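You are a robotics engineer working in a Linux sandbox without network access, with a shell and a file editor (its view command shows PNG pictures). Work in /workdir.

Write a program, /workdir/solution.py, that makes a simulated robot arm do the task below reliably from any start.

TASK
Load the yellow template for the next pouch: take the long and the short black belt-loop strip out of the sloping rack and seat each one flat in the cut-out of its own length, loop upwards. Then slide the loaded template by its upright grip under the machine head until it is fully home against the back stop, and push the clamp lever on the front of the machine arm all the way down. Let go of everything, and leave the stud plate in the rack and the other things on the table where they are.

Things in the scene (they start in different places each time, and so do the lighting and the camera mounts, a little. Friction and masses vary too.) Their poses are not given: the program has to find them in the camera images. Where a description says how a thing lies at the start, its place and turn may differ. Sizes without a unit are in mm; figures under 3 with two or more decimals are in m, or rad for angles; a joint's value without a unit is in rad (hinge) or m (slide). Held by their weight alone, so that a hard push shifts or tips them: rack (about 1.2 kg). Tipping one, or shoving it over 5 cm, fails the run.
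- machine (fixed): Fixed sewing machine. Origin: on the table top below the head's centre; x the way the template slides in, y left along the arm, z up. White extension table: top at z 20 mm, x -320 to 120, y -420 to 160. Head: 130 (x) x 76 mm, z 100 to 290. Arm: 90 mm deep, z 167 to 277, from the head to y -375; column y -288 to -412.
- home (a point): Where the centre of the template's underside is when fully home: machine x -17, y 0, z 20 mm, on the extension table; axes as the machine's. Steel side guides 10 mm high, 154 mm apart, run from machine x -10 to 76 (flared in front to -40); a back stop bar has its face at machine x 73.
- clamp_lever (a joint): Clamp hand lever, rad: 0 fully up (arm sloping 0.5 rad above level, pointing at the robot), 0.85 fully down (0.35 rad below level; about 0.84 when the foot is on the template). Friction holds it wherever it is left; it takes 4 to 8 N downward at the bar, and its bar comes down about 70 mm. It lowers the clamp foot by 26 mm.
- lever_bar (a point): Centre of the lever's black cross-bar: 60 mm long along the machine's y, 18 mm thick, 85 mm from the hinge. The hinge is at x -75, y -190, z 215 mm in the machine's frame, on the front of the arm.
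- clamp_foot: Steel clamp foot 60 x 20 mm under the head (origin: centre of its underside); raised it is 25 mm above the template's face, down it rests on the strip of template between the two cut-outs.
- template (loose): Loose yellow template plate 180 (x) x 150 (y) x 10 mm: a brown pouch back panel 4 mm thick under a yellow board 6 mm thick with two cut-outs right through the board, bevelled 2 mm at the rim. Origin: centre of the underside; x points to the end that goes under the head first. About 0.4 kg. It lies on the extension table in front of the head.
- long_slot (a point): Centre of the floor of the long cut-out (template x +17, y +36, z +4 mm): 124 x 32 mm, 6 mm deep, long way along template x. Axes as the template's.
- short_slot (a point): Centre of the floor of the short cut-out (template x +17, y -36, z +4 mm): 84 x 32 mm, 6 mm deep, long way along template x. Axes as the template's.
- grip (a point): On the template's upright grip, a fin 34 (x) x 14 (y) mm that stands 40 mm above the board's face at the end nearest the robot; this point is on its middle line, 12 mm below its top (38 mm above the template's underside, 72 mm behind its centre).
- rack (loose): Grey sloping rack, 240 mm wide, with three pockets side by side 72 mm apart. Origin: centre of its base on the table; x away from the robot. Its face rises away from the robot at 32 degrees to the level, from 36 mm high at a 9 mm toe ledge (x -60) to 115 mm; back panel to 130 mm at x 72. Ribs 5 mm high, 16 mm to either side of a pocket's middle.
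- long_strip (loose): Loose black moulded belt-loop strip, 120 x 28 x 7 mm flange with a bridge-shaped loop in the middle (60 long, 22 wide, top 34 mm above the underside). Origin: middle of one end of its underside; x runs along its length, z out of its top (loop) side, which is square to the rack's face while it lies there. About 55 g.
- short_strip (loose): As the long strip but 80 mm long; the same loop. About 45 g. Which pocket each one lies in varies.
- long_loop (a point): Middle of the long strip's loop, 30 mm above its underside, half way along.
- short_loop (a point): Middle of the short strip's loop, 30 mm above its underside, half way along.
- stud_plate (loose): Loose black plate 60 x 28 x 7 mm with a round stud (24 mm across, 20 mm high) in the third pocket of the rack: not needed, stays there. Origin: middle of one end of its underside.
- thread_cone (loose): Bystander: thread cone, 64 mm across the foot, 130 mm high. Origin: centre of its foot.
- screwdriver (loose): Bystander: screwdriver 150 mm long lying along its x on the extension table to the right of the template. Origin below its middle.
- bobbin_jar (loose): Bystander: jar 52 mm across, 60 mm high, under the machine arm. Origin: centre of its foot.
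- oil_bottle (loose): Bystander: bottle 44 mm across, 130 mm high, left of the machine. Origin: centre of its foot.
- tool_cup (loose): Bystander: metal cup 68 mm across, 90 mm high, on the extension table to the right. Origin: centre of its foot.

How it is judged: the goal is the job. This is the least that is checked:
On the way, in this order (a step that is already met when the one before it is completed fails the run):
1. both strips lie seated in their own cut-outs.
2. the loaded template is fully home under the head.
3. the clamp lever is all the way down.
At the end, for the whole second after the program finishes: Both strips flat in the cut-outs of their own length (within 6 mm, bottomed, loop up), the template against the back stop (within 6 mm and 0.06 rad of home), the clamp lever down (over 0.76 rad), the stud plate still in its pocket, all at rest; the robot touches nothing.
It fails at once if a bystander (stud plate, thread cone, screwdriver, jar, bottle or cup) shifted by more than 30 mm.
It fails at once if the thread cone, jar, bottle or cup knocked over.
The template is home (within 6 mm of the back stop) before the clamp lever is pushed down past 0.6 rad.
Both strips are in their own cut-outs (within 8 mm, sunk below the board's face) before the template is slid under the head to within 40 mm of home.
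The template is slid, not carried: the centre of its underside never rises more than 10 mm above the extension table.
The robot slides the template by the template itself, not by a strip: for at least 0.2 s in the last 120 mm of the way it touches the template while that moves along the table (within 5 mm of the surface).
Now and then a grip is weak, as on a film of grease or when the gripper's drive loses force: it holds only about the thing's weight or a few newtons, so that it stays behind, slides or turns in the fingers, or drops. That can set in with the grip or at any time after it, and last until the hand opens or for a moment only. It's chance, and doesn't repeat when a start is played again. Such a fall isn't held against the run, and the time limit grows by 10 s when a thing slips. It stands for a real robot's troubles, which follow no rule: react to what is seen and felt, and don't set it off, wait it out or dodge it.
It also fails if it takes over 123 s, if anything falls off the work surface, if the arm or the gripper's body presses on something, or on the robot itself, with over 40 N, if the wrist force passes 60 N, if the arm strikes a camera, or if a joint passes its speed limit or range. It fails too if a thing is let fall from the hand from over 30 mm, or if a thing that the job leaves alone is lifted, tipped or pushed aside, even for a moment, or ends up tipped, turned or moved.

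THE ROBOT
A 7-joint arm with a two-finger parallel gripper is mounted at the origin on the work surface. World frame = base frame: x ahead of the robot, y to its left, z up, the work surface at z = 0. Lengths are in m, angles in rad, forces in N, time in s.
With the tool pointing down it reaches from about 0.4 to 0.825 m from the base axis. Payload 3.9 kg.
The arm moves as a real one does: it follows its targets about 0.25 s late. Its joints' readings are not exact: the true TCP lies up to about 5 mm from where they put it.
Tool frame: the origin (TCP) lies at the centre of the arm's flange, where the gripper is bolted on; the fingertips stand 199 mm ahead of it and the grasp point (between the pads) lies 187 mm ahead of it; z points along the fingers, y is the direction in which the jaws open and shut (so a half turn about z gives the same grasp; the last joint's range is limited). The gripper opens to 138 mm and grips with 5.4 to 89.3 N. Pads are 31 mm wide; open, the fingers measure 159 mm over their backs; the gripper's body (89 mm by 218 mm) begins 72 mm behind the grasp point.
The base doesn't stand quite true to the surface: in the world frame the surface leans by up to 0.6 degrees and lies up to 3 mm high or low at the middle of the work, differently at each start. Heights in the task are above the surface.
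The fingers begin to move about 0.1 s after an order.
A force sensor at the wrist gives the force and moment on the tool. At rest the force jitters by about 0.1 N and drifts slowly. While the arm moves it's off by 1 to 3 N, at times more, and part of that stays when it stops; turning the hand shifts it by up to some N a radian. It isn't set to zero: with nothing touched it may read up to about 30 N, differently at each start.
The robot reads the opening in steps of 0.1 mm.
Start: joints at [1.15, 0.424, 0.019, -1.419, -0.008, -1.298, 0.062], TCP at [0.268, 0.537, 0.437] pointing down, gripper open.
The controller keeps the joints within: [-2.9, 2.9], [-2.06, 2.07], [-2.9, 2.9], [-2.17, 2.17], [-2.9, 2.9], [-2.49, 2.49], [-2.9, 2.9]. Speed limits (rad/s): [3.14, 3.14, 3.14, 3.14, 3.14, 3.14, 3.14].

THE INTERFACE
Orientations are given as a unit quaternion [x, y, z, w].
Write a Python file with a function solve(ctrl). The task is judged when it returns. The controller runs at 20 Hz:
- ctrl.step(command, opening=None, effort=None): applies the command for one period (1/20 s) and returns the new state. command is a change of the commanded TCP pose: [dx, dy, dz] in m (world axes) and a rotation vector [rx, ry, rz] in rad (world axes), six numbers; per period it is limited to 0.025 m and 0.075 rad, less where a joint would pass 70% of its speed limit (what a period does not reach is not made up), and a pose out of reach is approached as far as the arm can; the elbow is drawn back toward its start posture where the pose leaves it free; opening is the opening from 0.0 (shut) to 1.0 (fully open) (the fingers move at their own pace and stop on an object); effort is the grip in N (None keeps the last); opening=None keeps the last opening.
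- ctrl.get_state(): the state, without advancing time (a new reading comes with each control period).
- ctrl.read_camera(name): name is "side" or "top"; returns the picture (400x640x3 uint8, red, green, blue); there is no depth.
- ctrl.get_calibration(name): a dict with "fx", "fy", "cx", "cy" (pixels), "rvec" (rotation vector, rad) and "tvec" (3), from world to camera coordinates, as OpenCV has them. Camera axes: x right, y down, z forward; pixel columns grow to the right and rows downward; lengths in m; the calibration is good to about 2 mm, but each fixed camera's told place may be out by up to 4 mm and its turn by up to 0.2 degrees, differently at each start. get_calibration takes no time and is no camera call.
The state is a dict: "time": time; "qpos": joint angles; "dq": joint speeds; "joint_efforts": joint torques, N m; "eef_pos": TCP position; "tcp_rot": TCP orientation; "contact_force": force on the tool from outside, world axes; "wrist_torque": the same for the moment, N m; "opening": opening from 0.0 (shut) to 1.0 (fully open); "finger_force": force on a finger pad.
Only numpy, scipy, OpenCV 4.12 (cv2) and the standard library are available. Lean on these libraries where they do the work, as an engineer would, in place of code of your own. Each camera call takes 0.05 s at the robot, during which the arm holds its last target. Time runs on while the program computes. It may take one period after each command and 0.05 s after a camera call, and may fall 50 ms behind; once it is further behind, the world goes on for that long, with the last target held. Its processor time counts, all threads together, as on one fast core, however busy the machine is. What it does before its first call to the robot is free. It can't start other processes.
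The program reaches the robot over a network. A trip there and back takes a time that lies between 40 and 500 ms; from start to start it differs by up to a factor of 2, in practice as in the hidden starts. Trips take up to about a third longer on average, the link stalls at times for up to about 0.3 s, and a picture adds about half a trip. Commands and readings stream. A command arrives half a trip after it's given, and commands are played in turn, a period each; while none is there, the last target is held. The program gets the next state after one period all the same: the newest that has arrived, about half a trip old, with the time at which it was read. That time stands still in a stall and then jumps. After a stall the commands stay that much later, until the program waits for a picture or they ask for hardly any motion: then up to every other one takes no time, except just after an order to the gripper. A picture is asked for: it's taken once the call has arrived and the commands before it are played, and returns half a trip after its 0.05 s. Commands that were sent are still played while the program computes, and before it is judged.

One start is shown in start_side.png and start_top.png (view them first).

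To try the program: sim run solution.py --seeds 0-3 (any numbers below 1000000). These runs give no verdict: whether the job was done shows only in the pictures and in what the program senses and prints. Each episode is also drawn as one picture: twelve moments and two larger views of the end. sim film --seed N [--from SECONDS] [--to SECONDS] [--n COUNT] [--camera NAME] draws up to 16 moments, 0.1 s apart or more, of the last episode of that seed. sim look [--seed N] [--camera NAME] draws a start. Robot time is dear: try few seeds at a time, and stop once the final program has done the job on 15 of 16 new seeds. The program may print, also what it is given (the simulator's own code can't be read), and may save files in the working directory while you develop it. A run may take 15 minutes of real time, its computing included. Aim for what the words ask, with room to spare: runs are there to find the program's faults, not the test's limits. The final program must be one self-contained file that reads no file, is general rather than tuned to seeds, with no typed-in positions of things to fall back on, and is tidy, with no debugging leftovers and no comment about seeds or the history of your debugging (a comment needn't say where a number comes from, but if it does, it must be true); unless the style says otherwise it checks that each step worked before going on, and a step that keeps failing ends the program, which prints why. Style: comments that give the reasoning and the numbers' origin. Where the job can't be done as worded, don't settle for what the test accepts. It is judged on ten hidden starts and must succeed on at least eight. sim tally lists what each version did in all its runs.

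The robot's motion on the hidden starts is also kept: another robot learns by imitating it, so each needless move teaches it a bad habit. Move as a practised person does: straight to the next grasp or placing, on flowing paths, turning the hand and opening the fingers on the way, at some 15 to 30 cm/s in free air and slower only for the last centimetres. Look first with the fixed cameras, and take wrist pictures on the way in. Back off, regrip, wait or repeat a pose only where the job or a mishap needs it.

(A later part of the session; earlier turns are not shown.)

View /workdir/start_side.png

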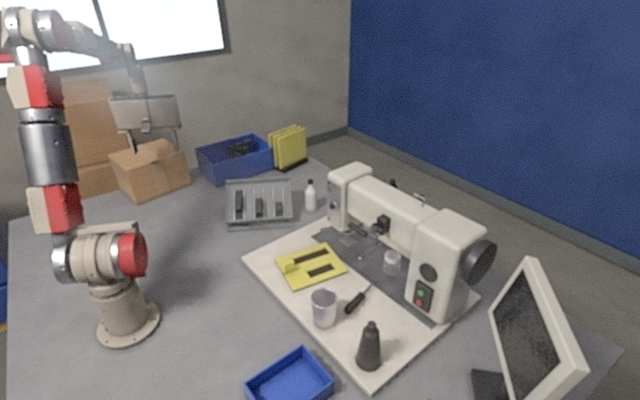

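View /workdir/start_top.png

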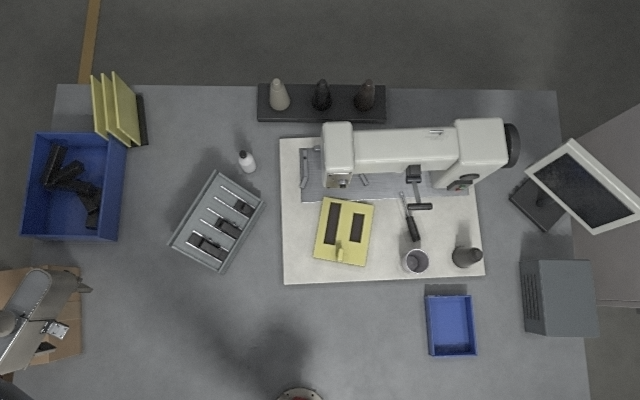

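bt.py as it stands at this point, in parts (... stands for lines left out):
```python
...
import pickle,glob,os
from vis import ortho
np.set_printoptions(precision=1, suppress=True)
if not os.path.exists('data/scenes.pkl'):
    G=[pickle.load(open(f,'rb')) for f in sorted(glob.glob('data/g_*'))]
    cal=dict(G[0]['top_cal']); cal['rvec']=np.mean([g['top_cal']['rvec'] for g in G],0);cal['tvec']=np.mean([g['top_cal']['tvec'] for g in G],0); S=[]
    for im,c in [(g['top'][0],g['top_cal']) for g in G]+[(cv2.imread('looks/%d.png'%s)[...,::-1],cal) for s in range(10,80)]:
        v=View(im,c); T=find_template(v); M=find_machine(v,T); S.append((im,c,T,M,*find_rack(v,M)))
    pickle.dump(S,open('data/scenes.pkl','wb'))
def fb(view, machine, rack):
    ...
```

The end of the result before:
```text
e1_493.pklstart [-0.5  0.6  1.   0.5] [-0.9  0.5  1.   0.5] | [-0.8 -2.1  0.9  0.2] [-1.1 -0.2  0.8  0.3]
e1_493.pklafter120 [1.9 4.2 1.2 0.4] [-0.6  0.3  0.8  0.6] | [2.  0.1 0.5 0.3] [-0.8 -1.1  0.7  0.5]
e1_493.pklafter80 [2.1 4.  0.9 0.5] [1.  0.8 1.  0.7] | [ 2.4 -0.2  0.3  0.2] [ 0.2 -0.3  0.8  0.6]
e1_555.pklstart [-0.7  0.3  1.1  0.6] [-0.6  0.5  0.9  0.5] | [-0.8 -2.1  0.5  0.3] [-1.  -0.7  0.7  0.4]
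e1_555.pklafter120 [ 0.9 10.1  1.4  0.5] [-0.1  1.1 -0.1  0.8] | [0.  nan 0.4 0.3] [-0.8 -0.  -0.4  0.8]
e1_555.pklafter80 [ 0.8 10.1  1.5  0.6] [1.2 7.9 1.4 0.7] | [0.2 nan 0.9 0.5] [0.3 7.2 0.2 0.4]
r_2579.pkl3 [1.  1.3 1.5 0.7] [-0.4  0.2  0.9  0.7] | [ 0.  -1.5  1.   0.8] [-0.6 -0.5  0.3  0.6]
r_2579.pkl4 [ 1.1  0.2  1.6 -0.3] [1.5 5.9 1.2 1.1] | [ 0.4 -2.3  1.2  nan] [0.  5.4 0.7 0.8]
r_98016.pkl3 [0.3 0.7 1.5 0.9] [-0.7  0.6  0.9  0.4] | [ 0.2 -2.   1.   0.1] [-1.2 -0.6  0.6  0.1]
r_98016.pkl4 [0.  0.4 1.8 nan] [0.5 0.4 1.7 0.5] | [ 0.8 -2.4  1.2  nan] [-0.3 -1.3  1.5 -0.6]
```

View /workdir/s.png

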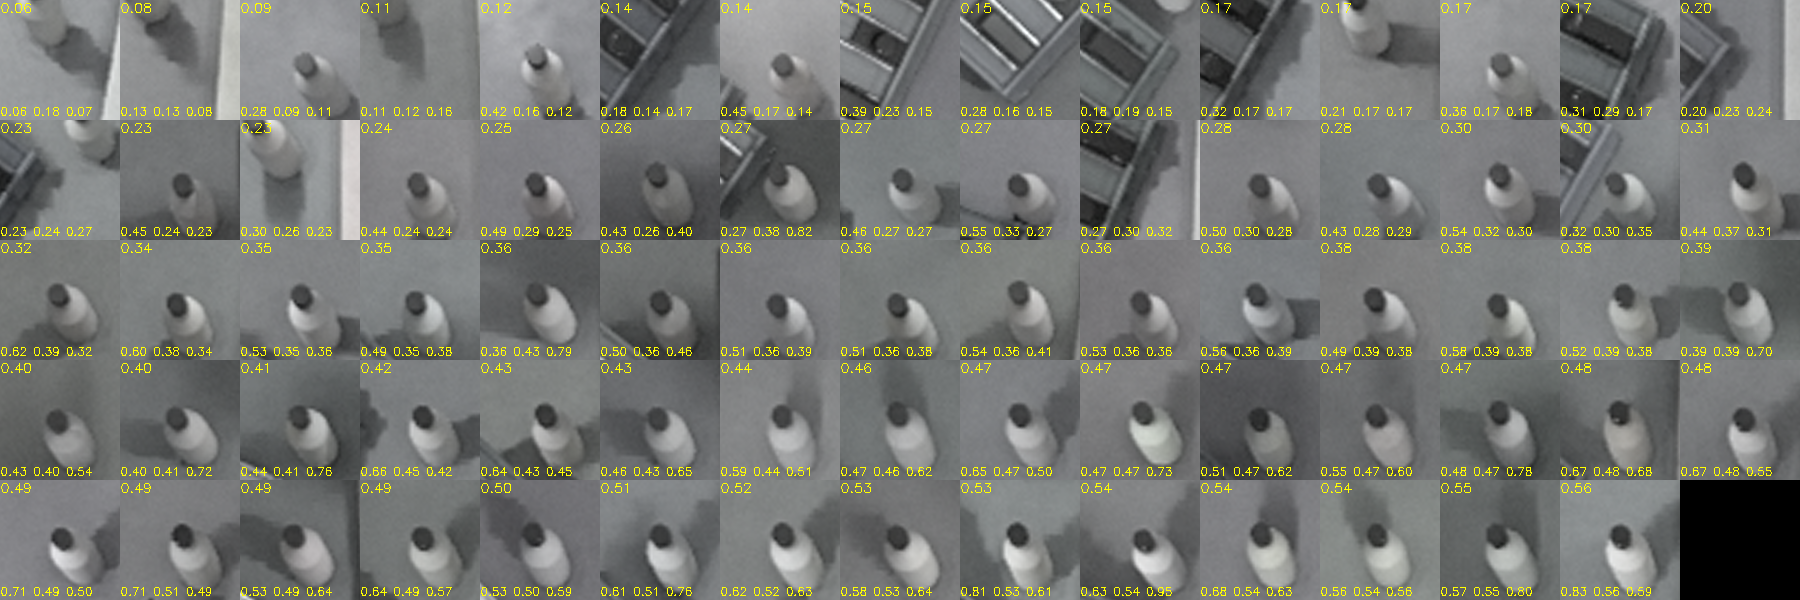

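```bash
cd /workdir; python3 - <<'E'
s=open('solution.py').read()
s=s.replace("from collections import deque, namedtuple","from collections import Counter, deque, namedtuple")
s=s.replace("""        self.light = np.log(grey) ""","""        self.grey = grey
        self.light = np.log(grey) """)
s=s.replace('''    def on_level(self, pixel, z):
        """The point at height z that is seen at this pixel."""
        ray = np.append((pixel - self.centre) / self.focal, 1.0) @ self.rotation
        return self.eye + ray * (z - self.eye[2]) / ray[2]
''','''    def on_plane(self, pixel, origin, normal):
        """The point of a plane that is seen at this pixel."""
        ray = np.append((pixel - self.centre) / self.focal, 1.0) @ self.rotation
        return self.eye + ray * ((origin - self.eye) @ normal) / (ray @ normal)

    def on_level(self, pixel, z):
        return self.on_plane(pixel, z * UP, UP)
''')
s=s.replace("PERIOD = 0.05\n","UP = np.array([0.0, 0.0, 1.0])\nPERIOD = 0.05\n").replace("np.cross([0, 0, 1],","np.cross(UP,")
s=s.replace("return shifted(frame, (0, 0, mm * MM))","return shifted(frame, mm * MM * UP)")
s=s.replace('''def relative(base''','''def lean_of(frame):
    return np.arcsin(frame[2, 0])


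def relative(base''')
a=s.index("def track_template"); b=s.index("def find_machine")
s=s[:a]+'''def track_template(view, expected, radius=5, turn=0.08):
    """The template near where it is expected, by its outline, of which the hand or head hides part."""
    outline = edges(BOARD_SIDES, 6)
    guesses = [expected @ at(yaw=yaw) for yaw in np.arange(-turn, turn + 0.01, 0.02)]
    template, _ = search(view, guesses, radius, (view.yellowish, *flanks(outline, 6)))
    template, agreement = fit_edges(view, view.yellow, template, outline, 3, (2, 1.5))
    return template if agreement > 0.3 else None


'''+s[b:]
a=s.index("def find_bottle"); b=s.index("def plate_edges")
s=s[:a]+'''def find_bottle(view, machine, rack):
    """A dark cap above a white shoulder, left of the machine; None if none is seen there."""
    spots = apply(machine, grid(range(-200, 141, 3), range(185, 420, 3), 0))
    in_rack = np.abs(apply(np.linalg.inv(rack), spots) / MM - (5, 0, 0))
    spots = spots[(in_rack[:, 0] > 85) | (in_rack[:, 1] > 135)]
    towards = view.eye - spots.mean(axis=0)

    def ring(radius, z, degrees):
        angles = np.radians(degrees) + np.arctan2(towards[1], towards[0])
        points = np.c_[radius * np.cos(angles), radius * np.sin(angles), np.full(len(angles), z)] * MM
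        return sample(view.light, view.project(spots[:, None] + points))

    cap = np.median(ring(5, 128, range(0, 360, 72)), axis=1)
    around = np.sort(ring(17, 128, range(0, 360, 36)), axis=1)[:, 3]
    shoulder = ring(16, 98, (-50, 0, 50)).mean(axis=1)
    beside = np.maximum(ring(34, 90, (70, 100)).mean(axis=1), ring(34, 90, (-70, -100)).mean(axis=1))
    # The weakest of three contrasts counts: shadows and edges match one or two of them.
    score = np.min([around - cap, (shoulder - cap) / 2, shoulder - beside + 0.2], axis=0)
    return pose(spots[score.argmax()]) if score.max() > 0.16 else None


'''+s[b:]
a=s.index("def plate_edges"); b=s.index("# ----------------------------------------------------------------- paths")
s=s[:a]+'''def sighting_error(view, seen, expected, point):
    """Level vector from where a frame's point (mm) is seen to where the arm's readings put it."""
    point = np.multiply(point, MM)
    return apply(expected, point) - view.on_level(view.project(apply(seen, point)), apply(expected, point)[2])


def plate_error(view, hand):
    """Sighting error of the blue-grey inset in the gripper's cream top, or None.

    The inset is 210 x 48 mm and 185 mm above the grasp point, as measured in pictures of the hand.
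    """
    arc = np.radians(np.arange(0, 91, 22.5))
    corner = np.c_[3 + 21 * np.cos(arc), 84 + 21 * np.sin(arc)]
    end = [(24, 45), *corner, *(corner[::-1] * (-1, 1)), (-24, 45)]     # the wrist hides the middle
    model = edges([((s * a[0], s * a[1], 185), (s * b[0], s * b[1], 185))
                   for s in (1, -1) for a, b in zip(end, end[1:])], 4)
    # Clipped, or the red wrist would drown the faint difference between inset and rim.
    inset = np.median(view.read(view.bluish, hand, grid((-8, 0, 8), (-90, -80, -70, 70, 80, 90), 185)))
    image = np.clip(view.bluish, inset - 0.12, inset + 0.05).astype(np.float32)
    seen, _ = search(view, [hand], 6, (image, *flanks(model, 4)))
    seen, agreement = fit_edges(view, image, seen, model, 0.005, (2, 1.5), turn=False)
    return sighting_error(view, seen, hand, (0, 0, 185)) if agreement > 0.25 else None


def nose_error(view, expected, strip):
    """Sighting error of a held strip, by its front 26 mm, dark on a light ground; or None."""
    tip = strip.length / 2
    model = edges([((tip - 3, -14, 3.5), (tip - 26, -14, 3.5)), ((tip, 11, 0), (tip, -11, 0)),
                   ((tip - 26, 14, 3.5), (tip - 3, 14, 3.5))], 2.5)
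    seen, _ = search(view, [expected], 6, (view.light, *flanks(model, 4)))
    seen, agreement = fit_edges(view, view.light, seen, model, 0.06, (2, 1.5), turn=False)
    return sighting_error(view, seen, expected, (tip, 0, 0)) if agreement > 0.7 else None


def overhangs(view, template, strip):
    """How far (mm) the dark reaches past a cut-out's right, front, left and rear side; nan if hidden."""
    result = []
    for side in rectangle(17, strip.slot_y, strip.length + 4, 32, 8, hole=True):
        model = edges([side], 3)
        hits, _, found = find_edges(view, view.grey, template, model, 4, 8)
        points = np.array([view.on_level(hit, template[2, 3] + 8 * MM) for hit in hits])
        beyond = (apply(np.linalg.inv(template), points) - model.points) @ np.cross(UP, model.along[0])
        found &= sample(view.yellowish, view.project(apply(template, flanks(model, 8)[0]))) > 0.3
        result.append(np.median(beyond[found]) / MM if found.mean() > 0.3 else np.nan)
    return np.array(result)


def lies_within(view, template, strip):
    """Nothing sticks out of the cut-out. Seated strips measured up to 2 mm, ones on the rim 4 mm or more."""
    sides = overhangs(view, template, strip)
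    return np.all(sides[:3] < 2.9) and not sides[3] >= 2.9      # the hand may hide the rear


def brownness(view, template, strip):
    """The bare floor of a cut-out is brown; a strip in it is black."""
    middle = grid(range(-25, 26, 5), (-3, 0, 3), 0)
    return -view.read(view.bluish, template @ slot_of(strip), middle).mean()


def unchanged(view, before, lying, strip):
    """Whether the place where a strip lay still looks as it did."""
    patch = grid(np.arange(-strip.length / 2, strip.length / 2 + 15, 3), range(-21, 22, 3), 7)
    then = before.read(before.light, lying, patch)
    return max(np.corrcoef(then, view.read(view.light, lying @ at(x, y), patch))[0, 1]
               for x in (-3, 0, 3) for y in (-4, -2, 0, 2, 4)) > 0.8


def find_fallen(view, before, surfaces, strip):
    """A strip's frame, by a bar that has turned dark since the first picture; or None.

    surfaces: (frame, x range, y range) of what it may lie on, topmost first.
    """
    dark = np.clip(cv2.morphologyEx(view.light, cv2.MORPH_BLACKHAT, np.ones((23, 23), np.uint8)) / 0.45, 0, 1)
    fresh = np.minimum(dark, np.clip(cv2.GaussianBlur(before.light - view.light, (0, 0), 0.7) / 0.45, 0, 1))
    half = strip.length / 2
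    inside = grid(np.arange(3 - half, half, 4), (-10, -5, 0, 5, 10), 5)
    around = flanks(edges(rectangle(0, 0, strip.length, 28, 5, hole=True), 4), 6)[0]
    cues = (fresh, inside, around), (dark, inside, around)      # dark alone counts over a cut-out
    patches = cv2.morphologyEx((fresh > 0.6).astype(np.uint8), cv2.MORPH_OPEN, np.ones((3, 3), np.uint8))
    count, _, stats, centres = cv2.connectedComponentsWithStats(patches)

    def resting_at(pixel):
        for frame, xs, ys in surfaces:
            x, y, _ = apply(np.linalg.inv(frame), view.on_plane(pixel, frame[:3, 3], frame[:3, 2])) / MM
            if xs[0] < x < xs[1] and ys[0] < y < ys[1]:
                return frame @ at(x, y)

    turns = np.arange(-np.pi / 2, np.pi / 2, 0.05)
    places = [resting_at(centres[i]) for i in range(1, count) if stats[i, cv2.CC_STAT_AREA] > 25]
    guesses = [place @ at(yaw=turn) for place in places if place is not None for turn in turns[::2]]
    rough, score = search(view, guesses, 16, *cues)
    place = resting_at(view.project(rough[:3, 3])) if score > 0.9 else None
    return None if place is None else search(view, [place @ at(yaw=turn) for turn in turns], 3, *cues)[0]


'''+s[b:]
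a=s.index("FAST, CAREFUL ="); b=s.index("def within_reach")
s=s[:a]+'''FAST, BRISK, CAREFUL = 0.32, 0.22, 0.13     # peak speeds, m/s
TURN_SPEED, ACCELERATION = 1.3, 1.2         # rad/s (the controller allows 1.5) and m/s^2


def coordinates(frame):
    return np.r_[frame[:3, 3], Rotation.from_matrix(frame[:3, :3]).as_euler("ZYX")]


def path(start, legs):
    """Hand coordinates, one row a period, along legs of (frame, peak speed).

    Each leg is a minimum-jerk stroke (peak speed 1.875 d/t, peak acceleration 5.8 d/t^2) that
    begins before the one before it has ended, so the hand rounds the corners without stopping.
    """
    here, end, last, strokes = coordinates(start), 0.0, 0.0, []
    for frame, speed in legs:
        change = coordinates(frame) - here
        distance = np.linalg.norm(change[:3])
        duration = max(1.875 * distance / speed, np.sqrt(5.8 * distance / ACCELERATION),
                       1.875 * np.linalg.norm(change[3:]) / TURN_SPEED, 2 * PERIOD)
        begin = end - 0.7 * min(duration, last)
        strokes.append((begin, duration, change))
        here, end, last = here + change, begin + duration, duration
    times = np.arange(PERIOD, end + PERIOD, PERIOD)
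    rows = np.tile(coordinates(start), (len(times), 1))
    for begin, duration, change in strokes:
        u = np.clip((times - begin) / duration, 0, 1)
        rows += np.outer(u ** 3 * (10 - 15 * u + 6 * u ** 2), change)
    return rows


'''+s[b:]
a=s.index("    def free_force"); 
s=s[:a]+'''    def rebias(self, bias):
        """Change the correction; the next path takes up the difference."""
        self.bias = np.array(bias)

    def follow(self, rows, stop=lambda: False):
        """True if the path was run to its end, False if stop() cut it short."""
        for row in rows:
            self.step(pose(row[:3], *row[3:]))
            if stop():
                return False
        return True

    def move(self, legs, stop=lambda: False):
        return self.follow(path(self.target, legs), stop)

    def feel(self, rows, direction, speed, distance, force, stop=lambda: False):
        """Run a path that flows into a creep of up to distance (mm); True if it met this force.

        A force is felt about 0.5 s after the command that caused it and the arm is stiff
        (about 7 N/mm), so only a creep of about 1 cm/s keeps the overshoot light.
        """
        blend, late = 4, 10     # periods: of creep within the path, and of waiting for the last readings
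        creep = np.r_[np.arange(0, distance * MM, speed * PERIOD), np.full(late, distance * MM)]
        tail = np.vstack([rows[-blend:], np.tile(rows[-1], (len(creep) - blend, 1))])
        tail[:, :3] += np.outer(creep, direction)
        zero = np.median(self.forces, axis=0)   # the sensor has no zero of its own

        def resistance():
            return (zero - self.state["contact_force"]) @ direction

        if not self.follow(rows[:-blend], lambda: stop() or resistance() > force + 12):
            return False
        zero = np.median(self.forces, axis=0)
        self.follow(tail, lambda: stop() or resistance() > force)
        return resistance() > force

    def picture(self):
        view = View(self.ctrl.read_camera("top"), self.ctrl.get_calibration("top"))
        self.state = self.ctrl.get_state()
        return view

    def look(self):
        """A picture in which the hand is at rest where its readings put it."""
        self.wait(0.4)      # the arm's lag, and the tail of its settling
        view = self.picture()
        print("settle", (self.hand - self.target)[:3, 3] / MM)
        if np.linalg.norm((self.hand - self.target)[:3, 3]) > 2.5 * MM:
            # Still moving, or the controller has dropped a part of a command that it could not reach.
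            self.wait(0.4)
            view = self.picture()
            self.command = shifted(self.hand, self.bias)
        return view


# ------------------------------------------------------------------------ the job

GRASP_HEIGHT = 30       # the middle of the loop's bar; the fingertips stay 11 mm above the flange
LIGHT_GRIP = 9          # N: ample for a strip, yet things can swivel and slip in the pads
FIRM_GRIP = 16          # N: enough to turn the template by its fin
OPEN = 52               # mm: 15 mm of play on either side of a loop, clear of the next one
FIN = at(-73, 0, 40)    # grasp point on the template's fin
# A strip goes in with its heel a little low: that leaves room between the hand and the
# machine's head, and the heel finds the cut-out first.
ENTRY_PITCH = 6 * DEG


class Job:
    def __init__(self, ctrl):
        self.arm = Arm(ctrl)
        view = self.first_view = self.arm.picture()
        self.template = find_template(view)
        self.machine = find_machine(view, self.template)
        self.rack, pockets = find_rack(view, self.machine)
        self.obstacles = machine_spheres(self.machine)
        bottle = find_bottle(view, self.machine, self.rack)
        if bottle is not None:
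            self.obstacles = np.vstack([self.obstacles,
                                        spheres(bottle, [(0, 0, 119, 14), (0, 0, 85, 24), (0, 0, 55, 24)])])
        self.pockets = {strip: self.rack @ RACK_FACE @ at(strip.length / 2, pockets[strip.length])
                        for strip in (LONG, SHORT)}
        self.bare = {strip: brownness(view, self.template, strip) for strip in (LONG, SHORT)}
        self.to_load = dict(self.pockets)   # the strips that are not in the template, and where they lie
        self.rack_bias = None
        self.template_biases = []
        self.leave = []                     # legs that take the open hand clear of what it last held

    # ---- planning

    def room(self, legs, load=None):
        return clearance(path(self.arm.target, legs)[::2], self.obstacles, load)

    def arc(self, leave, arrive, load=None):
        """Join two lists of legs, going no higher than it takes to pass the obstacles."""
        first, (last, speed) = leave[-1][0] if leave else self.arm.target, arrive[0]

        def over(rise):
            top = max(first[2, 3], last[2, 3]) / MM + rise
            return (leave[:-1] + [(raised(first, top - first[2, 3] / MM), FAST),
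                                  (raised(last, top - last[2, 3] / MM), speed)] + arrive)

        ends = clearance(np.array([coordinates(self.arm.target)] + [coordinates(f) for f, _ in leave + arrive]),
                         self.obstacles, load)
        return first_with_room([leave + arrive] + [over(rise) for rise in (20, 45, 70, 100)],
                               lambda legs: self.room(legs, load), min(15, ends - 3))

    def grasp_for(self, lying):
        """The hand in the strip's frame: square to it, unless reach or an obstacle call for a lean."""
        def room(grasp):
            poses = [lying @ at(z=lift) @ grasp for lift in (0, 25, 45)]
            if not all(map(within_reach, poses)):
                return -np.inf
            return clearance(np.array([coordinates(p) for p in poses]), self.obstacles)

        leans = np.radians([0, -4, 4, -8, 8, -12, 12, -16, -20])
        grasp = first_with_room([at(z=GRASP_HEIGHT, lean=lean) for lean in leans], room, 10)
        if room(grasp) < 0:
            raise Failure("a strip lies where the hand cannot get at it")
        return grasp

    def viewpoint(self, strip, grasp):
        """Hand pose on the way in at which the camera sees the strip's nose against a light ground.

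        That is above the template's left edge, with the nose short of the grey steel bed
        (machine x -85), and with the hand leaning back out of the camera's line of sight.
        """
        x = min(17, -112 - strip.length / 2 - relative(self.machine, self.template @ at(0, 80))[0])
        ground = 10 if strip is LONG else 38    # the short strip goes on over the other's loop
        place = self.template @ at(x, 80, ground + 12 + GRASP_HEIGHT)
        lean = most_lean(raised(place, 15), 18 * DEG)
        return raised(place, strip.length / 2 * abs(np.sin(lean - lean_of(grasp)))) @ at(lean=lean)

    def seating_legs(self, strip, grasp):
        """From the viewpoint to just above the cut-out, with a lean that clears the head and the lever."""
        slot = self.template @ slot_of(strip) @ at(z=GRASP_HEIGHT)

        def legs(lean):
            pitch = lean - lean_of(grasp)
            # Coming down flat, the strip swivels in the pads and its low end slides outward.
            # That end may stick instead, so it is aimed no more than 1.5 mm inside its place.
            slide = GRASP_HEIGHT * abs(np.sin(pitch)) + strip.length / 2 * (1 - np.cos(pitch))
            seat = slot @ at(-np.sign(pitch) * max(slide - 1.5, 0), lean=lean)
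            low = strip.length / 2 * abs(np.sin(pitch))
            down = [(raised(seat, low + 20), CAREFUL), (raised(seat, low + 11), 0.05)]
            if strip is LONG:
                return down
            return [(raised(seat @ at(0, 25), low + 44), BRISK)] + down

        # More than 14 degrees either way would bring the body down to the height of the cup.
        leans = np.arange(most_lean(slot, 14 * DEG), -14.1 * DEG, -2 * DEG)
        leans = sorted(leans, key=lambda lean: abs(lean - lean_of(grasp) - ENTRY_PITCH))
        return first_with_room(map(legs, leans), lambda way: self.room(way, (strip, grasp)), 7)

    def on_lever(self, angle, height):
        """Shut fingertips at a height above the bar, midway along its 10 mm of travel in x.

        The lean keeps their front edge off the lever's rod, which slopes up when it is down.
        """
        return self.machine @ at(-155, -190, lever_bar(angle)[2] + 9 + 12 + height, lean=10 * DEG)

    # ---- steps; each returns whether it worked

    def grip(self, width, effort, check):
        """Shut the fingers. With check, the time they take is used to look at the loaded strips."""
        arm = self.arm
        arm.wait(0.15)      # the arm lags behind its commands by that much more than the fingers
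        arm.fingers(0, effort)
        arm.wait(0.15)
        if check:
            view = arm.picture()
            template = track_template(view, self.template)
            if template is None:
                return False
            print("moved", np.array(relative(self.template, template)), [overhangs(view, template, s) for s in (LONG, SHORT)], [self.bare[s] - brownness(view, template, s) for s in (LONG, SHORT)])
            self.template = template
            if not all(lies_within(view, template, strip) for strip in check):
                return False
        for _ in range(30):
            if arm.width < width + 1.5:
                break
            arm.wait(PERIOD)
        return abs(arm.width - width) < 1.5

    def release(self, back):
        """Open, and note the leg that will take the fingers back mm along the tool."""
        self.arm.fingers(OPEN)
        self.arm.wait(0.2)
        self.leave = [(self.arm.target @ at(z=back), BRISK)]

    def loaded(self):
        return [strip for strip in (LONG, SHORT) if strip not in self.to_load]

    def pick(self, strip, grasp):
        arm, lying = self.arm, self.to_load[strip]
        above, there = lying @ at(z=45) @ grasp, lying @ grasp
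        arm.fingers(OPEN)
        if self.rack_bias is None:
            arm.move(self.arc([], [(above, FAST)]))
            error = plate_error(arm.look(), arm.hand)
            print("plate", error / MM)
            if error is None:
                raise Failure("the hand was not found in the picture")
            self.rack_bias = arm.bias = arm.bias + error
            arm.move([(there, CAREFUL)])
        else:
            near_template = relative(self.machine, lying)[1] < 160 and self.template_biases
            self.use_bias(np.median(self.template_biases, axis=0) if near_template else self.rack_bias)
            arm.move(self.arc(self.leave, [(above, FAST), (there, CAREFUL)]))
        # Above the template the hand hides the other strip, and the survey has just seen it.
        check = self.loaded() if lying is self.pockets[strip] else []
        return self.grip(LOOP_WIDTH, LIGHT_GRIP, check)

    def use_bias(self, bias):
        """Change the arm's correction without changing the way out."""
        self.leave = [(shifted(frame, self.arm.bias - bias), speed) for frame, speed in self.leave]
        self.arm.bias = bias

    def load(self, strip):
        arm, lying = self.arm, self.to_load[strip]
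        grasp = self.grasp_for(lying)
        if not self.pick(strip, grasp):
            return False

        def dropped():
            return arm.width < LOOP_WIDTH - 4

        # Square off the surface, and 3 mm up the slope so that the heel does not rub the ledge.
        self.leave = [(lying @ at(3, 0, 42) @ grasp, BRISK)]
        if self.template_biases:
            self.use_bias(np.median(self.template_biases, axis=0))
        if not arm.move(self.arc(self.leave, [(self.viewpoint(strip, grasp), FAST)], (strip, grasp)), dropped):
            return False
        view = arm.look()
        if dropped():
            return False
        error = nose_error(view, arm.hand @ np.linalg.inv(grasp), strip)
        print("nose", error if error is None else error / MM, "plate", plate_error(view, arm.hand))
        if error is None:
            error = plate_error(view, arm.hand)     # less exact; the next picture checks the result
        if error is not None:
            arm.bias = arm.bias + error
        self.template_biases.append(arm.bias)

        legs = self.seating_legs(strip, grasp)
        felt = arm.feel(path(arm.target, legs), -UP, 0.012, 40, 7.5, dropped)
        print("lean", round(lean_of(arm.target) / DEG), round(lean_of(grasp) / DEG), "felt", felt, round((arm.hand[2, 3] - self.template[2, 3]) / MM - 4 - GRASP_HEIGHT, 1), (arm.hand - arm.target)[:2, 3] / MM)
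        self.release(30)
        if felt:
            del self.to_load[strip]
        return felt

    def slide(self, check):
        """Square the template up in front of the guides, then push it to the stop."""
        arm = self.arm
        self.use_bias(np.median(self.template_biases, axis=0))
        x, y, yaw = relative(self.machine, self.template)
        # At home the hand must lean 24 degrees to clear the head's knob. Near the robot the
        # elbow does not allow that, so the pads swivel on the fin during the push.
        fin = self.template @ FIN
        lean = most_lean(fin, (14 if x < -120 else 24) * DEG)
        fin = fin @ at(lean=lean)
        arm.fingers(OPEN)
        arm.move(self.arc(self.leave, [(fin @ at(z=36), BRISK), (fin, CAREFUL)]))
        if not self.grip(FIN_WIDTH, FIRM_GRIP, check):
            return False
        self.all_seen = True

        # The guides' flare begins at machine x -40, which the template's front reaches at -130.
        # Reaching outward the arm sags by 2 to 4 mm, hence the 2 mm added to the height.
        in_line = abs(y) < 4 and abs(yaw) < 0.03
        square = self.machine @ at(max(x, -140) if in_line else -140, 0, 22) @ FIN
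        home = self.machine @ HOME @ at(-3, 0, 2) @ FIN
        legs = [(square @ at(lean=most_lean(square, lean)), 0.09), (home @ at(lean=most_lean(home, 24 * DEG)), 0.15)]
        rows = path(arm.target, legs)
        turned = len(path(arm.target, legs[:1])) * 3 // 4
        zero = np.median(arm.forces, axis=0)

        def amiss():
            jammed = np.linalg.norm((arm.state["contact_force"] - zero)[:2]) > 22
            return jammed or abs(arm.width - FIN_WIDTH) > 4 or relative(home, arm.hand)[0] > 11

        felt = arm.follow(rows[:turned], amiss)
        if felt:
            arm.fingers(0, LIGHT_GRIP)
            felt = arm.feel(rows[turned:], self.machine[:3, 0], 0.014, 24, 5, amiss)
        print("slide", felt, np.array(relative(self.machine @ HOME @ FIN, arm.hand)))
        self.template = arm.hand @ at(lean=-lean_of(arm.hand)) @ np.linalg.inv(FIN)
        return True

    def run(self):
        pass
'''
s=s.replace('''    def rebias(self, bias):
        """Change the correction; the next path takes up the difference."""
        self.bias = np.array(bias)

''','')
a=s.index("        self.template = arm.hand @ at(lean=-lean_of")
s=s[:a]+'''        self.release(50)

        # On to the lever; from above it the camera sees how far the template has really gone.
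        rows = path(arm.target, self.leave + [(self.beside_lever(), FAST), (self.on_lever(0, 16), FAST)])
        arm.follow(rows[:len(rows) // 2])
        arm.fingers(0, FIRM_GRIP)
        arm.follow(rows[len(rows) // 2:])
        self.leave = [(self.beside_lever(), FAST)]
        view = arm.picture()
        at_home = track_template(view, self.machine @ HOME)
        if at_home is not None:
            x, y, yaw = relative(self.machine @ HOME, at_home)
            print("home", np.array([x, y, yaw]))
            if abs(x) < 3.5 and abs(y) < 4.5 and abs(yaw) < 0.04:   # the task allows 6 mm and 0.06
                return True
        self.template = track_template(view, self.machine @ at(-100, 0, 20), 40, 0.4)
        if self.template is None:
            raise Failure("the template was lost from view")
        return False

    def beside_lever(self):
        """High enough for the gripper's body to pass over the raised lever, and back from the head."""
        return self.machine @ at(-170, -25, 270, lean=10 * DEG)

    def push_lever(self):
        """Down to the stop; the lever itself resists with less than the 9 N that end the push."""
        arm = self.arm
        felt = arm.feel(path(arm.target, [(self.on_lever(0.84, 7), CAREFUL)]), -UP, 0.009, 20, 8)
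        short_by = (arm.hand - self.on_lever(0.84, 0))[2, 3] / MM
        print("lever", felt, round(short_by, 1))
        done = felt and abs(short_by) < 8   # heights are known to about that
        arm.move([(raised(arm.target, 45) if done else self.on_lever(0, 16), BRISK)])
        return done

    def survey(self):
        """After a mishap: let go, clear the camera's view and find the template and the strips."""
        arm = self.arm
        if arm.width < OPEN - 5 or not self.leave:
            self.release(45)
        arm.move(self.arc([(raised(self.leave[0][0], 25), BRISK)], [(START, FAST)]))
        self.leave = []
        view = arm.look()
        self.template = track_template(view, self.template, 12, 0.2)
        if self.template is None:
            raise Failure("the template was lost from view")
        surfaces = [(self.rack @ RACK_FACE @ at(z=3), (0, 150), (-120, 120)),
                    (self.template @ at(z=8), (-90, 90), (-75, 75)),
                    (self.machine @ at(z=20), (-320, 0), (-150, 160)),
                    (self.machine, (-400, 100), (160, 600))]
        for strip in (LONG, SHORT):
            in_slot = self.bare[strip] - brownness(view, self.template, strip) > 0.04
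            if self.to_load.get(strip) is self.pockets[strip] and unchanged(view, self.first_view, self.pockets[strip], strip):
                continue
            if in_slot and lies_within(view, self.template, strip):
                self.to_load.pop(strip, None)
                continue
            lying = find_fallen(view, self.first_view, surfaces, strip)
            if lying is None and in_slot:
                right, front, left, rear = np.maximum(np.nan_to_num(overhangs(view, self.template, strip), nan=8) - 1, 0)
                lying = self.template @ slot_of(strip) @ at(front - rear, left - right, 3)
            if lying is None:
                raise Failure(f"the {strip.name} was not found")
            self.to_load[strip] = lying

    def run(self):
        tries = Counter()

        def count(step):
            tries[step] += 1
            if tries[step] > ATTEMPTS:
                raise Failure(f"{step} failed {ATTEMPTS} times")

        self.all_seen = False
        while True:
            if self.to_load:
                strip = max(self.to_load, key=lambda strip: strip.length)
                count(f"loading the {strip.name}")
                if not self.load(strip):
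                    self.survey()
                continue
            count("sliding the template home")
            if self.slide([] if self.all_seen else [SHORT]):
                break
            if not self.all_seen:
                self.survey()
        while True:
            count("pushing the lever down")
            if self.push_lever():
                return


def solve(ctrl):
    try:
        Job(ctrl).run()
    except Failure as failure:
        print(f"Stopped: {failure}.")
'''
open('solution.py','w').write(s)
E
cat > dry.py <<'E'
import solution as S, pickle, numpy as np, builtins, time
from solution import *
np.set_printoptions(precision=1, suppress=True, linewidth=200)
S.print=lambda *a,**k:None
class C:
    def __init__(s,im,cal): s.im,s.cal=im,cal; s.T=START@at(z=187); s.w=1.; s.rows=[]; s.job=None; s.ph=''
    def get_state(s):
        H=s.T@at(z=-187); F=np.zeros(3); j=s.job
        if j:
            x,y,_=relative(j.machine,H); z=H[2,3]/MM
            if z<54 : F[2]=10
            if y<-150 and z<206: F[2]=10
            if s.ph=='slide' and x>-90 and z<70: F[0]=-10
        return dict(eef_pos=s.T[:3,3].copy(),tcp_rot=Rotation.from_matrix(s.T[:3,:3]@np.diag([1,-1,-1])).as_quat(),contact_force=F,opening=max(s.w,(14 if s.ph=='slide' else 22)/138))
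    def step(s,d,o=None,e=None):
        s.T=s.T.copy(); s.T[:3,3]+=d[:3]; s.T[:3,:3]=Rotation.from_rotvec(d[3:]).as_matrix()@s.T[:3,:3]
        if o is not None: s.w=o
        s.rows.append((s.ph,s.w,coordinates(s.T@at(z=-187)),np.linalg.norm(d[:3]),np.linalg.norm(d[3:]))); return s.get_state()
    def read_camera(s,n): return s.im
    def get_calibration(s,n): return s.cal
S.plate_error=S.nose_error=lambda *a:np.zeros(3); S.track_template=lambda v,e,*a:e; S.lies_within=lambda *a:True
for n,(im,cal,*_) in enumerate(pickle.load(open('data/scenes.pkl','rb')),6):
    c=C(im,cal); t=time.process_time(); j=Job(c); c.job=j; out=[]; T=j.template
    try:
        for s in (LONG,SHORT):
            c.ph=s.name; g=j.grasp_for(j.to_load[s]); assert j.load(s); out+=[round(lean_of(g)/DEG),round(lean_of(j.arm.target)/DEG)]
            if s is SHORT:
                r=np.array([r[2] for r in c.rows if r[0]==s.name and r[1]==0]); loop=spheres(T@slot_of(LONG),[(x,y,30,4) for x in range(-26,27,6) for y in(-7,7)]); cl=clearance(r,loop,(s,g))
        c.ph='slide'; assert j.slide([SHORT]); c.ph='lever'; assert j.push_lever()
    except Failure as e: print(n,e); continue
    R={p:np.array([r[2] for r in c.rows if r[0]==p]) for p in (LONG.name,SHORT.name,'slide')}
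    reach=[min(np.linalg.norm(apply(pose(x[:3],*x[3:]),(0,0,.331))-(0,0,.234)) for x in r)*1e3 for r in R.values()]
    zc=max(r[2][2] for r in c.rows if r[1]==0 and r[0][-5:]=='strip')
    print(n,np.array(relative(j.machine,T))*[1,1,100],out,'room',np.array([clearance(r,j.obstacles) for r in R.values()]),'loop %.0f'%cl,'reach',np.round(reach),'zmax %.0f t %.1f rot %.3f'%(zc*1e3,len(c.rows)*.05,max(r[4] for r in c.rows)),len(j.obstacles))
E
python3 dry.py
```

```text
6 [-184.    -3.6  -19. ] [0, 6, -8, -2] room [36.  13.8  5.8] loop 12 reach [443. 433. 442.] zmax 129 t 23.9 rot 0.065 76
7 [-165.    13.   -24.8] [0, 6, 0, 6] room [45.6 39.9  5.8] loop 13 reach [481. 458. 440.] zmax 129 t 24.1 rot 0.065 76
8 [-156.5   24.6   12.9] [0, 6, 0, 6] room [28.4 12.2  5.8] loop 12 reach [476. 519. 449.] zmax 129 t 21.9 rot 0.065 76
9 [-174.9   -4.6   -5. ] [0, 6, -8, 2] room [52.2  9.1  5.8] loop 13 reach [438. 438. 442.] zmax 129 t 23.7 rot 0.058 76
10 [-168.4  -20.9   18.9] [-8, -2, 0, -4] room [31.2  7.  -2.4] loop 15 reach [440. 474. 460.] zmax 130 t 22.4 rot 0.065 76
11 [-182.8   27.8  -21. ] [0, 6, 0, 6] room [65.8 58.8  5.8] loop 12 reach [454. 452. 443.] zmax 129 t 24.0 rot 0.065 76
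12 [-174.6  -16.2  -21.4] [-4, 2, 0, 6] room [12.3 23.9  5.8] loop 13 reach [470. 424. 445.] zmax 129 t 24.5 rot 0.065 76
13 [-185.1   26.9  -27.6] [0, 6, 0, 6] room [39.5 25.3  5.8] loop 12 reach [494. 539. 442.] zmax 190 t 25.6 rot 0.065 76
14 [-161.9    2.    12.1] [-8, -2, -16, -10] room [22.3  4.3  4.3] loop 12 reach [459. 460. 461.] zmax 128 t 22.8 rot 0.057 76
15 [-166.8  -20.    -8.6] [0, 6, -4, 8] room [42.9  9.3  5.8] loop 14 reach [465. 527. 442.] zmax 129 t 24.0 rot 0.065 76
16 [-165.3  -27.1   19.7] [0, 6, 0, -6] room [22.2 13.4 -4.8] loop 15 reach [442. 448. 441.] zmax 129 t 23.9 rot 0.058 76
17 [-178.4   -7.8    6.6] [0, 6, 0, 6] room [39.8  7.1  5.8] loop 12 reach [490. 463. 441.] zmax 129 t 24.6 rot 0.057 76
18 [-151.1    5.     4.5] [0, 6, 0, 6] room [27.4 15.9  5.8] loop 13 reach [429. 499. 461.] zmax 129 t 23.0 rot 0.065 76
19 [-176.5   13.9    2.1] [-4, 2, 0, 6] room [46.4 28.2  5.8] loop 12 reach [429. 466. 443.] zmax 130 t 22.5 rot 0.065 76
20 [-172.8  -25.4   27.1] [0, 6, 0, -4] room [47.9 10.7 -4. ] loop 15 reach [437. 442. 444.] zmax 129 t 23.2 rot 0.044 76
21 [-162.6   29.   -21.3] [-16, -10, 0, 6] room [13.5 13.5  5.8] loop 13 reach [429. 417. 445.] zmax 130 t 24.8 rot 0.065 73
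22 [-167.9   27.4   19.9] [0, 6, 0, 6] room [35.5 33.8  5.8] loop 12 reach [429. 448. 443.] zmax 130 t 23.2 rot 0.042 73
23 [-163.8   22.8  -16. ] [0, 6, 0, 6] room [16.2 40.6  5.8] loop 13 reach [507. 445. 459.] zmax 129 t 24.6 rot 0.065 76
24 [-166.3    3.4  -22.9] [-20, -12, -12, -6] room [4.7 4.7 5.8] loop 14 reach [436. 438. 444.] zmax 130 t 23.6 rot 0.065 76
25 [-187.8  -15.6   15.8] [0, 6, 0, 10] room [22.2  7.8  5.8] loop 13 reach [482. 490. 443.] zmax 175 t 23.7 rot 0.058 76
26 [-158.4    4.7  -18.8] [0, 6, 0, 6] room [37.2  8.7  5.8] loop 13 reach [437. 455. 444.] zmax 129 t 23.6 rot 0.065 76
27 [-152.7   18.5  -16.5] [-4, 2, -16, -8] room [27.1  7.2  5.8] loop 15 reach [450. 450. 468.] zmax 128 t 24.2 rot 0.065 76
28 [-185.9   -8.6   25.3] [0, 6, -12, -6] room [58.6 16.7  5.8] loop 12 reach [442. 448. 441.] zmax 128 t 22.6 rot 0.065 76
29 [-181.2  -30.3   -6.4] [-8, -2, -16, 4] room [42.5  8.9  5.8] loop 14 reach [421. 422. 443.] zmax 129 t 24.5 rot 0.065 73
30 [-157.2   21.2  -21.7] [0, 6, 0, 6] room [39.6 18.2  5.8] loop 14 reach [459. 484. 443.] zmax 165 t 24.1 rot 0.065 76
31 [-162.9  -25.4  -18.2] [0, 6, -4, 6] room [29.6  7.6  5.8] loop 14 reach [472. 444. 440.] zmax 129 t 24.2 rot 0.065 76
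32 [-160.7   27.6   10.3] [0, 6, -4, 2] room [33.4  6.1  5.8] loop 12 reach [463. 506. 440.] zmax 129 t 22.7 rot 0.065 76
33 [-163.   -10.9    2.6] [-4, 2, 0, 12] room [33.5 10.1  5.8] loop 13 reach [440. 454. 445.] zmax 128 t 22.5 rot 0.065 76
34 [-170.9   19.4   22.4] [0, 6, 0, 6] room [38.6 30.8  5.8] loop 12 reach [414. 446. 442.] zmax 130 t 22.9 rot 0.047 76
35 [-181.7  -32.3   23.4] [0, 6, -12, -10] room [54.5 11.9 -9.9] loop 12 reach [434. 442. 444.] zmax 129 t 23.7 rot 0.057 76
36 [-161.1    0.3   21.8] [0, 6, -4, 2] room [33.6 16.5  5.8] loop 12 reach [458. 445. 443.] zmax 128 t 21.9 rot 0.065 76
37 [-174.7   -3.8  -24. ] [0, 6, 0, 6] room [50.9 20.4  5.8] loop 13 reach [447. 485. 445.] zmax 140 t 23.5 rot 0.064 76
38 [-152.5  -27.6   -0.1] [0, 6, -16, 14] room [29.7  8.5  5.8] loop 18 reach [435. 443. 444.] zmax 128 t 25.1 rot 0.057 76
39 [-166.7   19.1  -15.3] [0, 6, 0, 6] room [47.5 38.2  5.8] loop 13 reach [427. 460. 443.] zmax 130 t 23.8 rot 0.062 76
40 [-162.1   26.    -9. ] [0, 6, -4, 2] room [42.1 35.2  5.8] loop 13 reach [486. 455. 440.] zmax 129 t 23.2 rot 0.065 76
41 [-154.3  -10.4    6.5] [0, 6, 0, -4] room [31.2  9.7  5.8] loop 15 reach [490. 441. 462.] zmax 150 t 23.6 rot 0.065 76
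42 a strip lies where the hand cannot get at it
43 [-163.   -19.1  -13.2] [0, 6, -4, 8] room [38.5 11.   5.8] loop 14 reach [415. 492. 444.] zmax 130 t 23.7 rot 0.065 76
44 [-181.3   21.6   -9. ] [0, 6, 0, 6] room [60.9 43.1  5.8] loop 12 reach [430. 440. 444.] zmax 129 t 23.3 rot 0.053 76
45 [-165.9   15.4    5.9] [0, 6, 0, 6] room [41.3 27.1  5.8] loop 12 reach [472. 500. 442.] zmax 129 t 22.4 rot 0.065 76
46 [-152.5  -25.    15.7] [0, 6, 0, -2] room [30.8  7.1 -7.8] loop 13 reach [458. 515. 494.] zmax 129 t 22.4 rot 0.050 76
47 [-148.9  -12.3   20.3] [0, 6, 0, 2] room [24.7 11.9  4.2] loop 12 reach [431. 501. 465.] zmax 130 t 23.4 rot 0.062 73
48 [-161.9   20.5    2. ] [-4, 2, -16, -10] room [31.8  6.   5.8] loop 13 reach [427. 449. 441.] zmax 128 t 22.7 rot 0.062 76
49 [-162.7  -29.4   28. ] [0, 6, 0, -2] room [32.  -9.6 -8.5] loop 13 reach [442. 441. 442.] zmax 220 t 24.5 rot 0.043 76
50 [-176.5    5.6    3.7] [0, 6, 0, 6] room [52.9 13.3  5.8] loop 12 reach [459. 485. 441.] zmax 128 t 22.1 rot 0.065 76
51 [-158.1  -16.4   12.9] [0, 6, -12, -6] room [35.2 11.8  2.1] loop 12 reach [420. 430. 446.] zmax 130 t 24.8 rot 0.049 76
52 [-167.1   28.   -27.3] [0, 6, -12, -6] room [51.6 28.2  5.8] loop 14 reach [457. 441. 443.] zmax 129 t 24.4 rot 0.065 76
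53 [-183.1    8.3   10.5] [0, 6, 0, 6] room [32.7 22.8  5.8] loop 12 reach [445. 434. 444.] zmax 127 t 22.7 rot 0.062 76
54 [-184.1   -2.4  -20.7] [0, 6, -20, -6] room [60.8 10.1  5.8] loop 13 reach [437. 443. 441.] zmax 129 t 24.5 rot 0.065 76
55 [-169.2   16.5   24.9] [0, 6, 0, 6] room [36.4 27.9  5.8] loop 12 reach [510. 483. 451.] zmax 126 t 21.7 rot 0.065 76
56 [-167.4  -14.9   -7.9] [0, 6, 0, 8] room [44.  10.2  5.8] loop 13 reach [472. 508. 455.] zmax 129 t 23.7 rot 0.065 76
57 [-171.6  -21.1   12.8] [0, 6, 0, -8] room [49.   9.6 -1.4] loop 16 reach [483. 484. 445.] zmax 129 t 24.5 rot 0.054 76
58 [-156.4  -19.9  -20.1] [0, 6, -16, 5] room [30.4 10.7  5.9] loop 17 reach [419. 421. 441.] zmax 129 t 24.8 rot 0.065 76
59 [-178.6  -22.2   27.2] [-4, 2, 0, -4] room [48.   8.8 -0.7] loop 15 reach [425. 438. 442.] zmax 129 t 21.7 rot 0.065 73
60 [-156.3    3.9   26.9] [0, 6, 0, 6] room [26.5 17.6  5.8] loop 12 reach [479. 505. 476.] zmax 129 t 22.9 rot 0.058 76
61 [-171.1   30.2   25.2] [0, 6, 0, 6] room [35.4 33.1  5.8] loop 12 reach [438. 453. 441.] zmax 128 t 20.9 rot 0.065 76
62 [-161.7   26.8   20.8] [0, 6, 0, 6] room [29.1 27.4  5.8] loop 12 reach [482. 505. 440.] zmax 129 t 22.0 rot 0.061 76
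63 [-178.   -22.2  -11.2] [0, 6, -4, 4] room [53.3  7.4  5.8] loop 13 reach [422. 413. 445.] zmax 130 t 24.3 rot 0.060 76
64 [-152.7  -27.6    7.9] [0, 6, -12, -6] room [30.9  5.9 -9.6] loop 13 reach [439. 446. 446.] zmax 129 t 23.9 rot 0.062 76
65 [-150.3    3.1  -24.9] [0, 6, 0, 6] room [28.9 23.6  5.8] loop 14 reach [436. 456. 441.] zmax 129 t 23.4 rot 0.065 76
66 [-167.6   20.1   -3.1] [0, 6, -12, -6] room [45.7 22.3  5.8] loop 12 reach [455. 455. 444.] zmax 129 t 23.2 rot 0.065 76
67 [-164.3   -4.8   -7.9] [-4, 2, -16, 2] room [35.1  8.4  5.8] loop 15 reach [439. 447. 444.] zmax 127 t 23.7 rot 0.065 76
68 [-150.6   10.8    1.9] [0, 6, 0, 6] room [18.8 20.6  5.9] loop 13 reach [439. 439. 441.] zmax 230 t 24.5 rot 0.058 73
69 [-169.7   19.    -3.7] [0, 6, 0, 6] room [47.9 32.8  5.8] loop 12 reach [486. 473. 442.] zmax 128 t 23.0 rot 0.065 76
70 [-159.6   -3.4  -28.1] [0, 6, -4, 2] room [35.9 16.6  5.8] loop 14 reach [468. 449. 451.] zmax 129 t 23.8 rot 0.065 76
71 [-179.4  -27.6  -16.3] [0, 6, 0, 6] room [52.6 17.6  5.8] loop 12 reach [481. 474. 443.] zmax 129 t 23.2 rot 0.065 76
72 [-159.1  -12.5  -24.6] [0, 6, 0, 6] room [33.6 17.   5.8] loop 14 reach [433. 459. 445.] zmax 130 t 24.4 rot 0.062 73
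73 [-179.3  -26.6  -18.4] [0, 6, -4, 2] room [52.   8.3  5.8] loop 12 reach [460. 448. 446.] zmax 129 t 24.2 rot 0.058 76
74 a strip lies where the hand cannot get at it
75 [-154.3   17.8   24.6] [0, 6, -8, -2] room [16.3  7.3  5.8] loop 12 reach [442. 434. 445.] zmax 150 t 22.4 rot 0.065 76
76 [-182.3  -16.    26.5] [0, 6, 0, -4] room [56.6 10.8  4.4] loop 15 reach [482. 480. 443.] zmax 129 t 24.0 rot 0.046 76
77 [-176.7   -5.2  -23. ] [0, 6, -4, 2] room [48.2 22.1  5.8] loop 13 reach [460. 439. 443.] zmax 129 t 24.3 rot 0.065 76
78 [-171.1    1.7   -9.1] [0, 6, 0, 6] room [49.  20.9  5.8] loop 12 reach [454. 505. 440.] zmax 129 t 22.2 rot 0.065 76
79 [-182.8  -23.6   -6.9] [0, 6, 0, 6] room [58.8 11.   5.8] loop 12 reach [416. 471. 443.] zmax 130 t 24.4 rot 0.059 76
```

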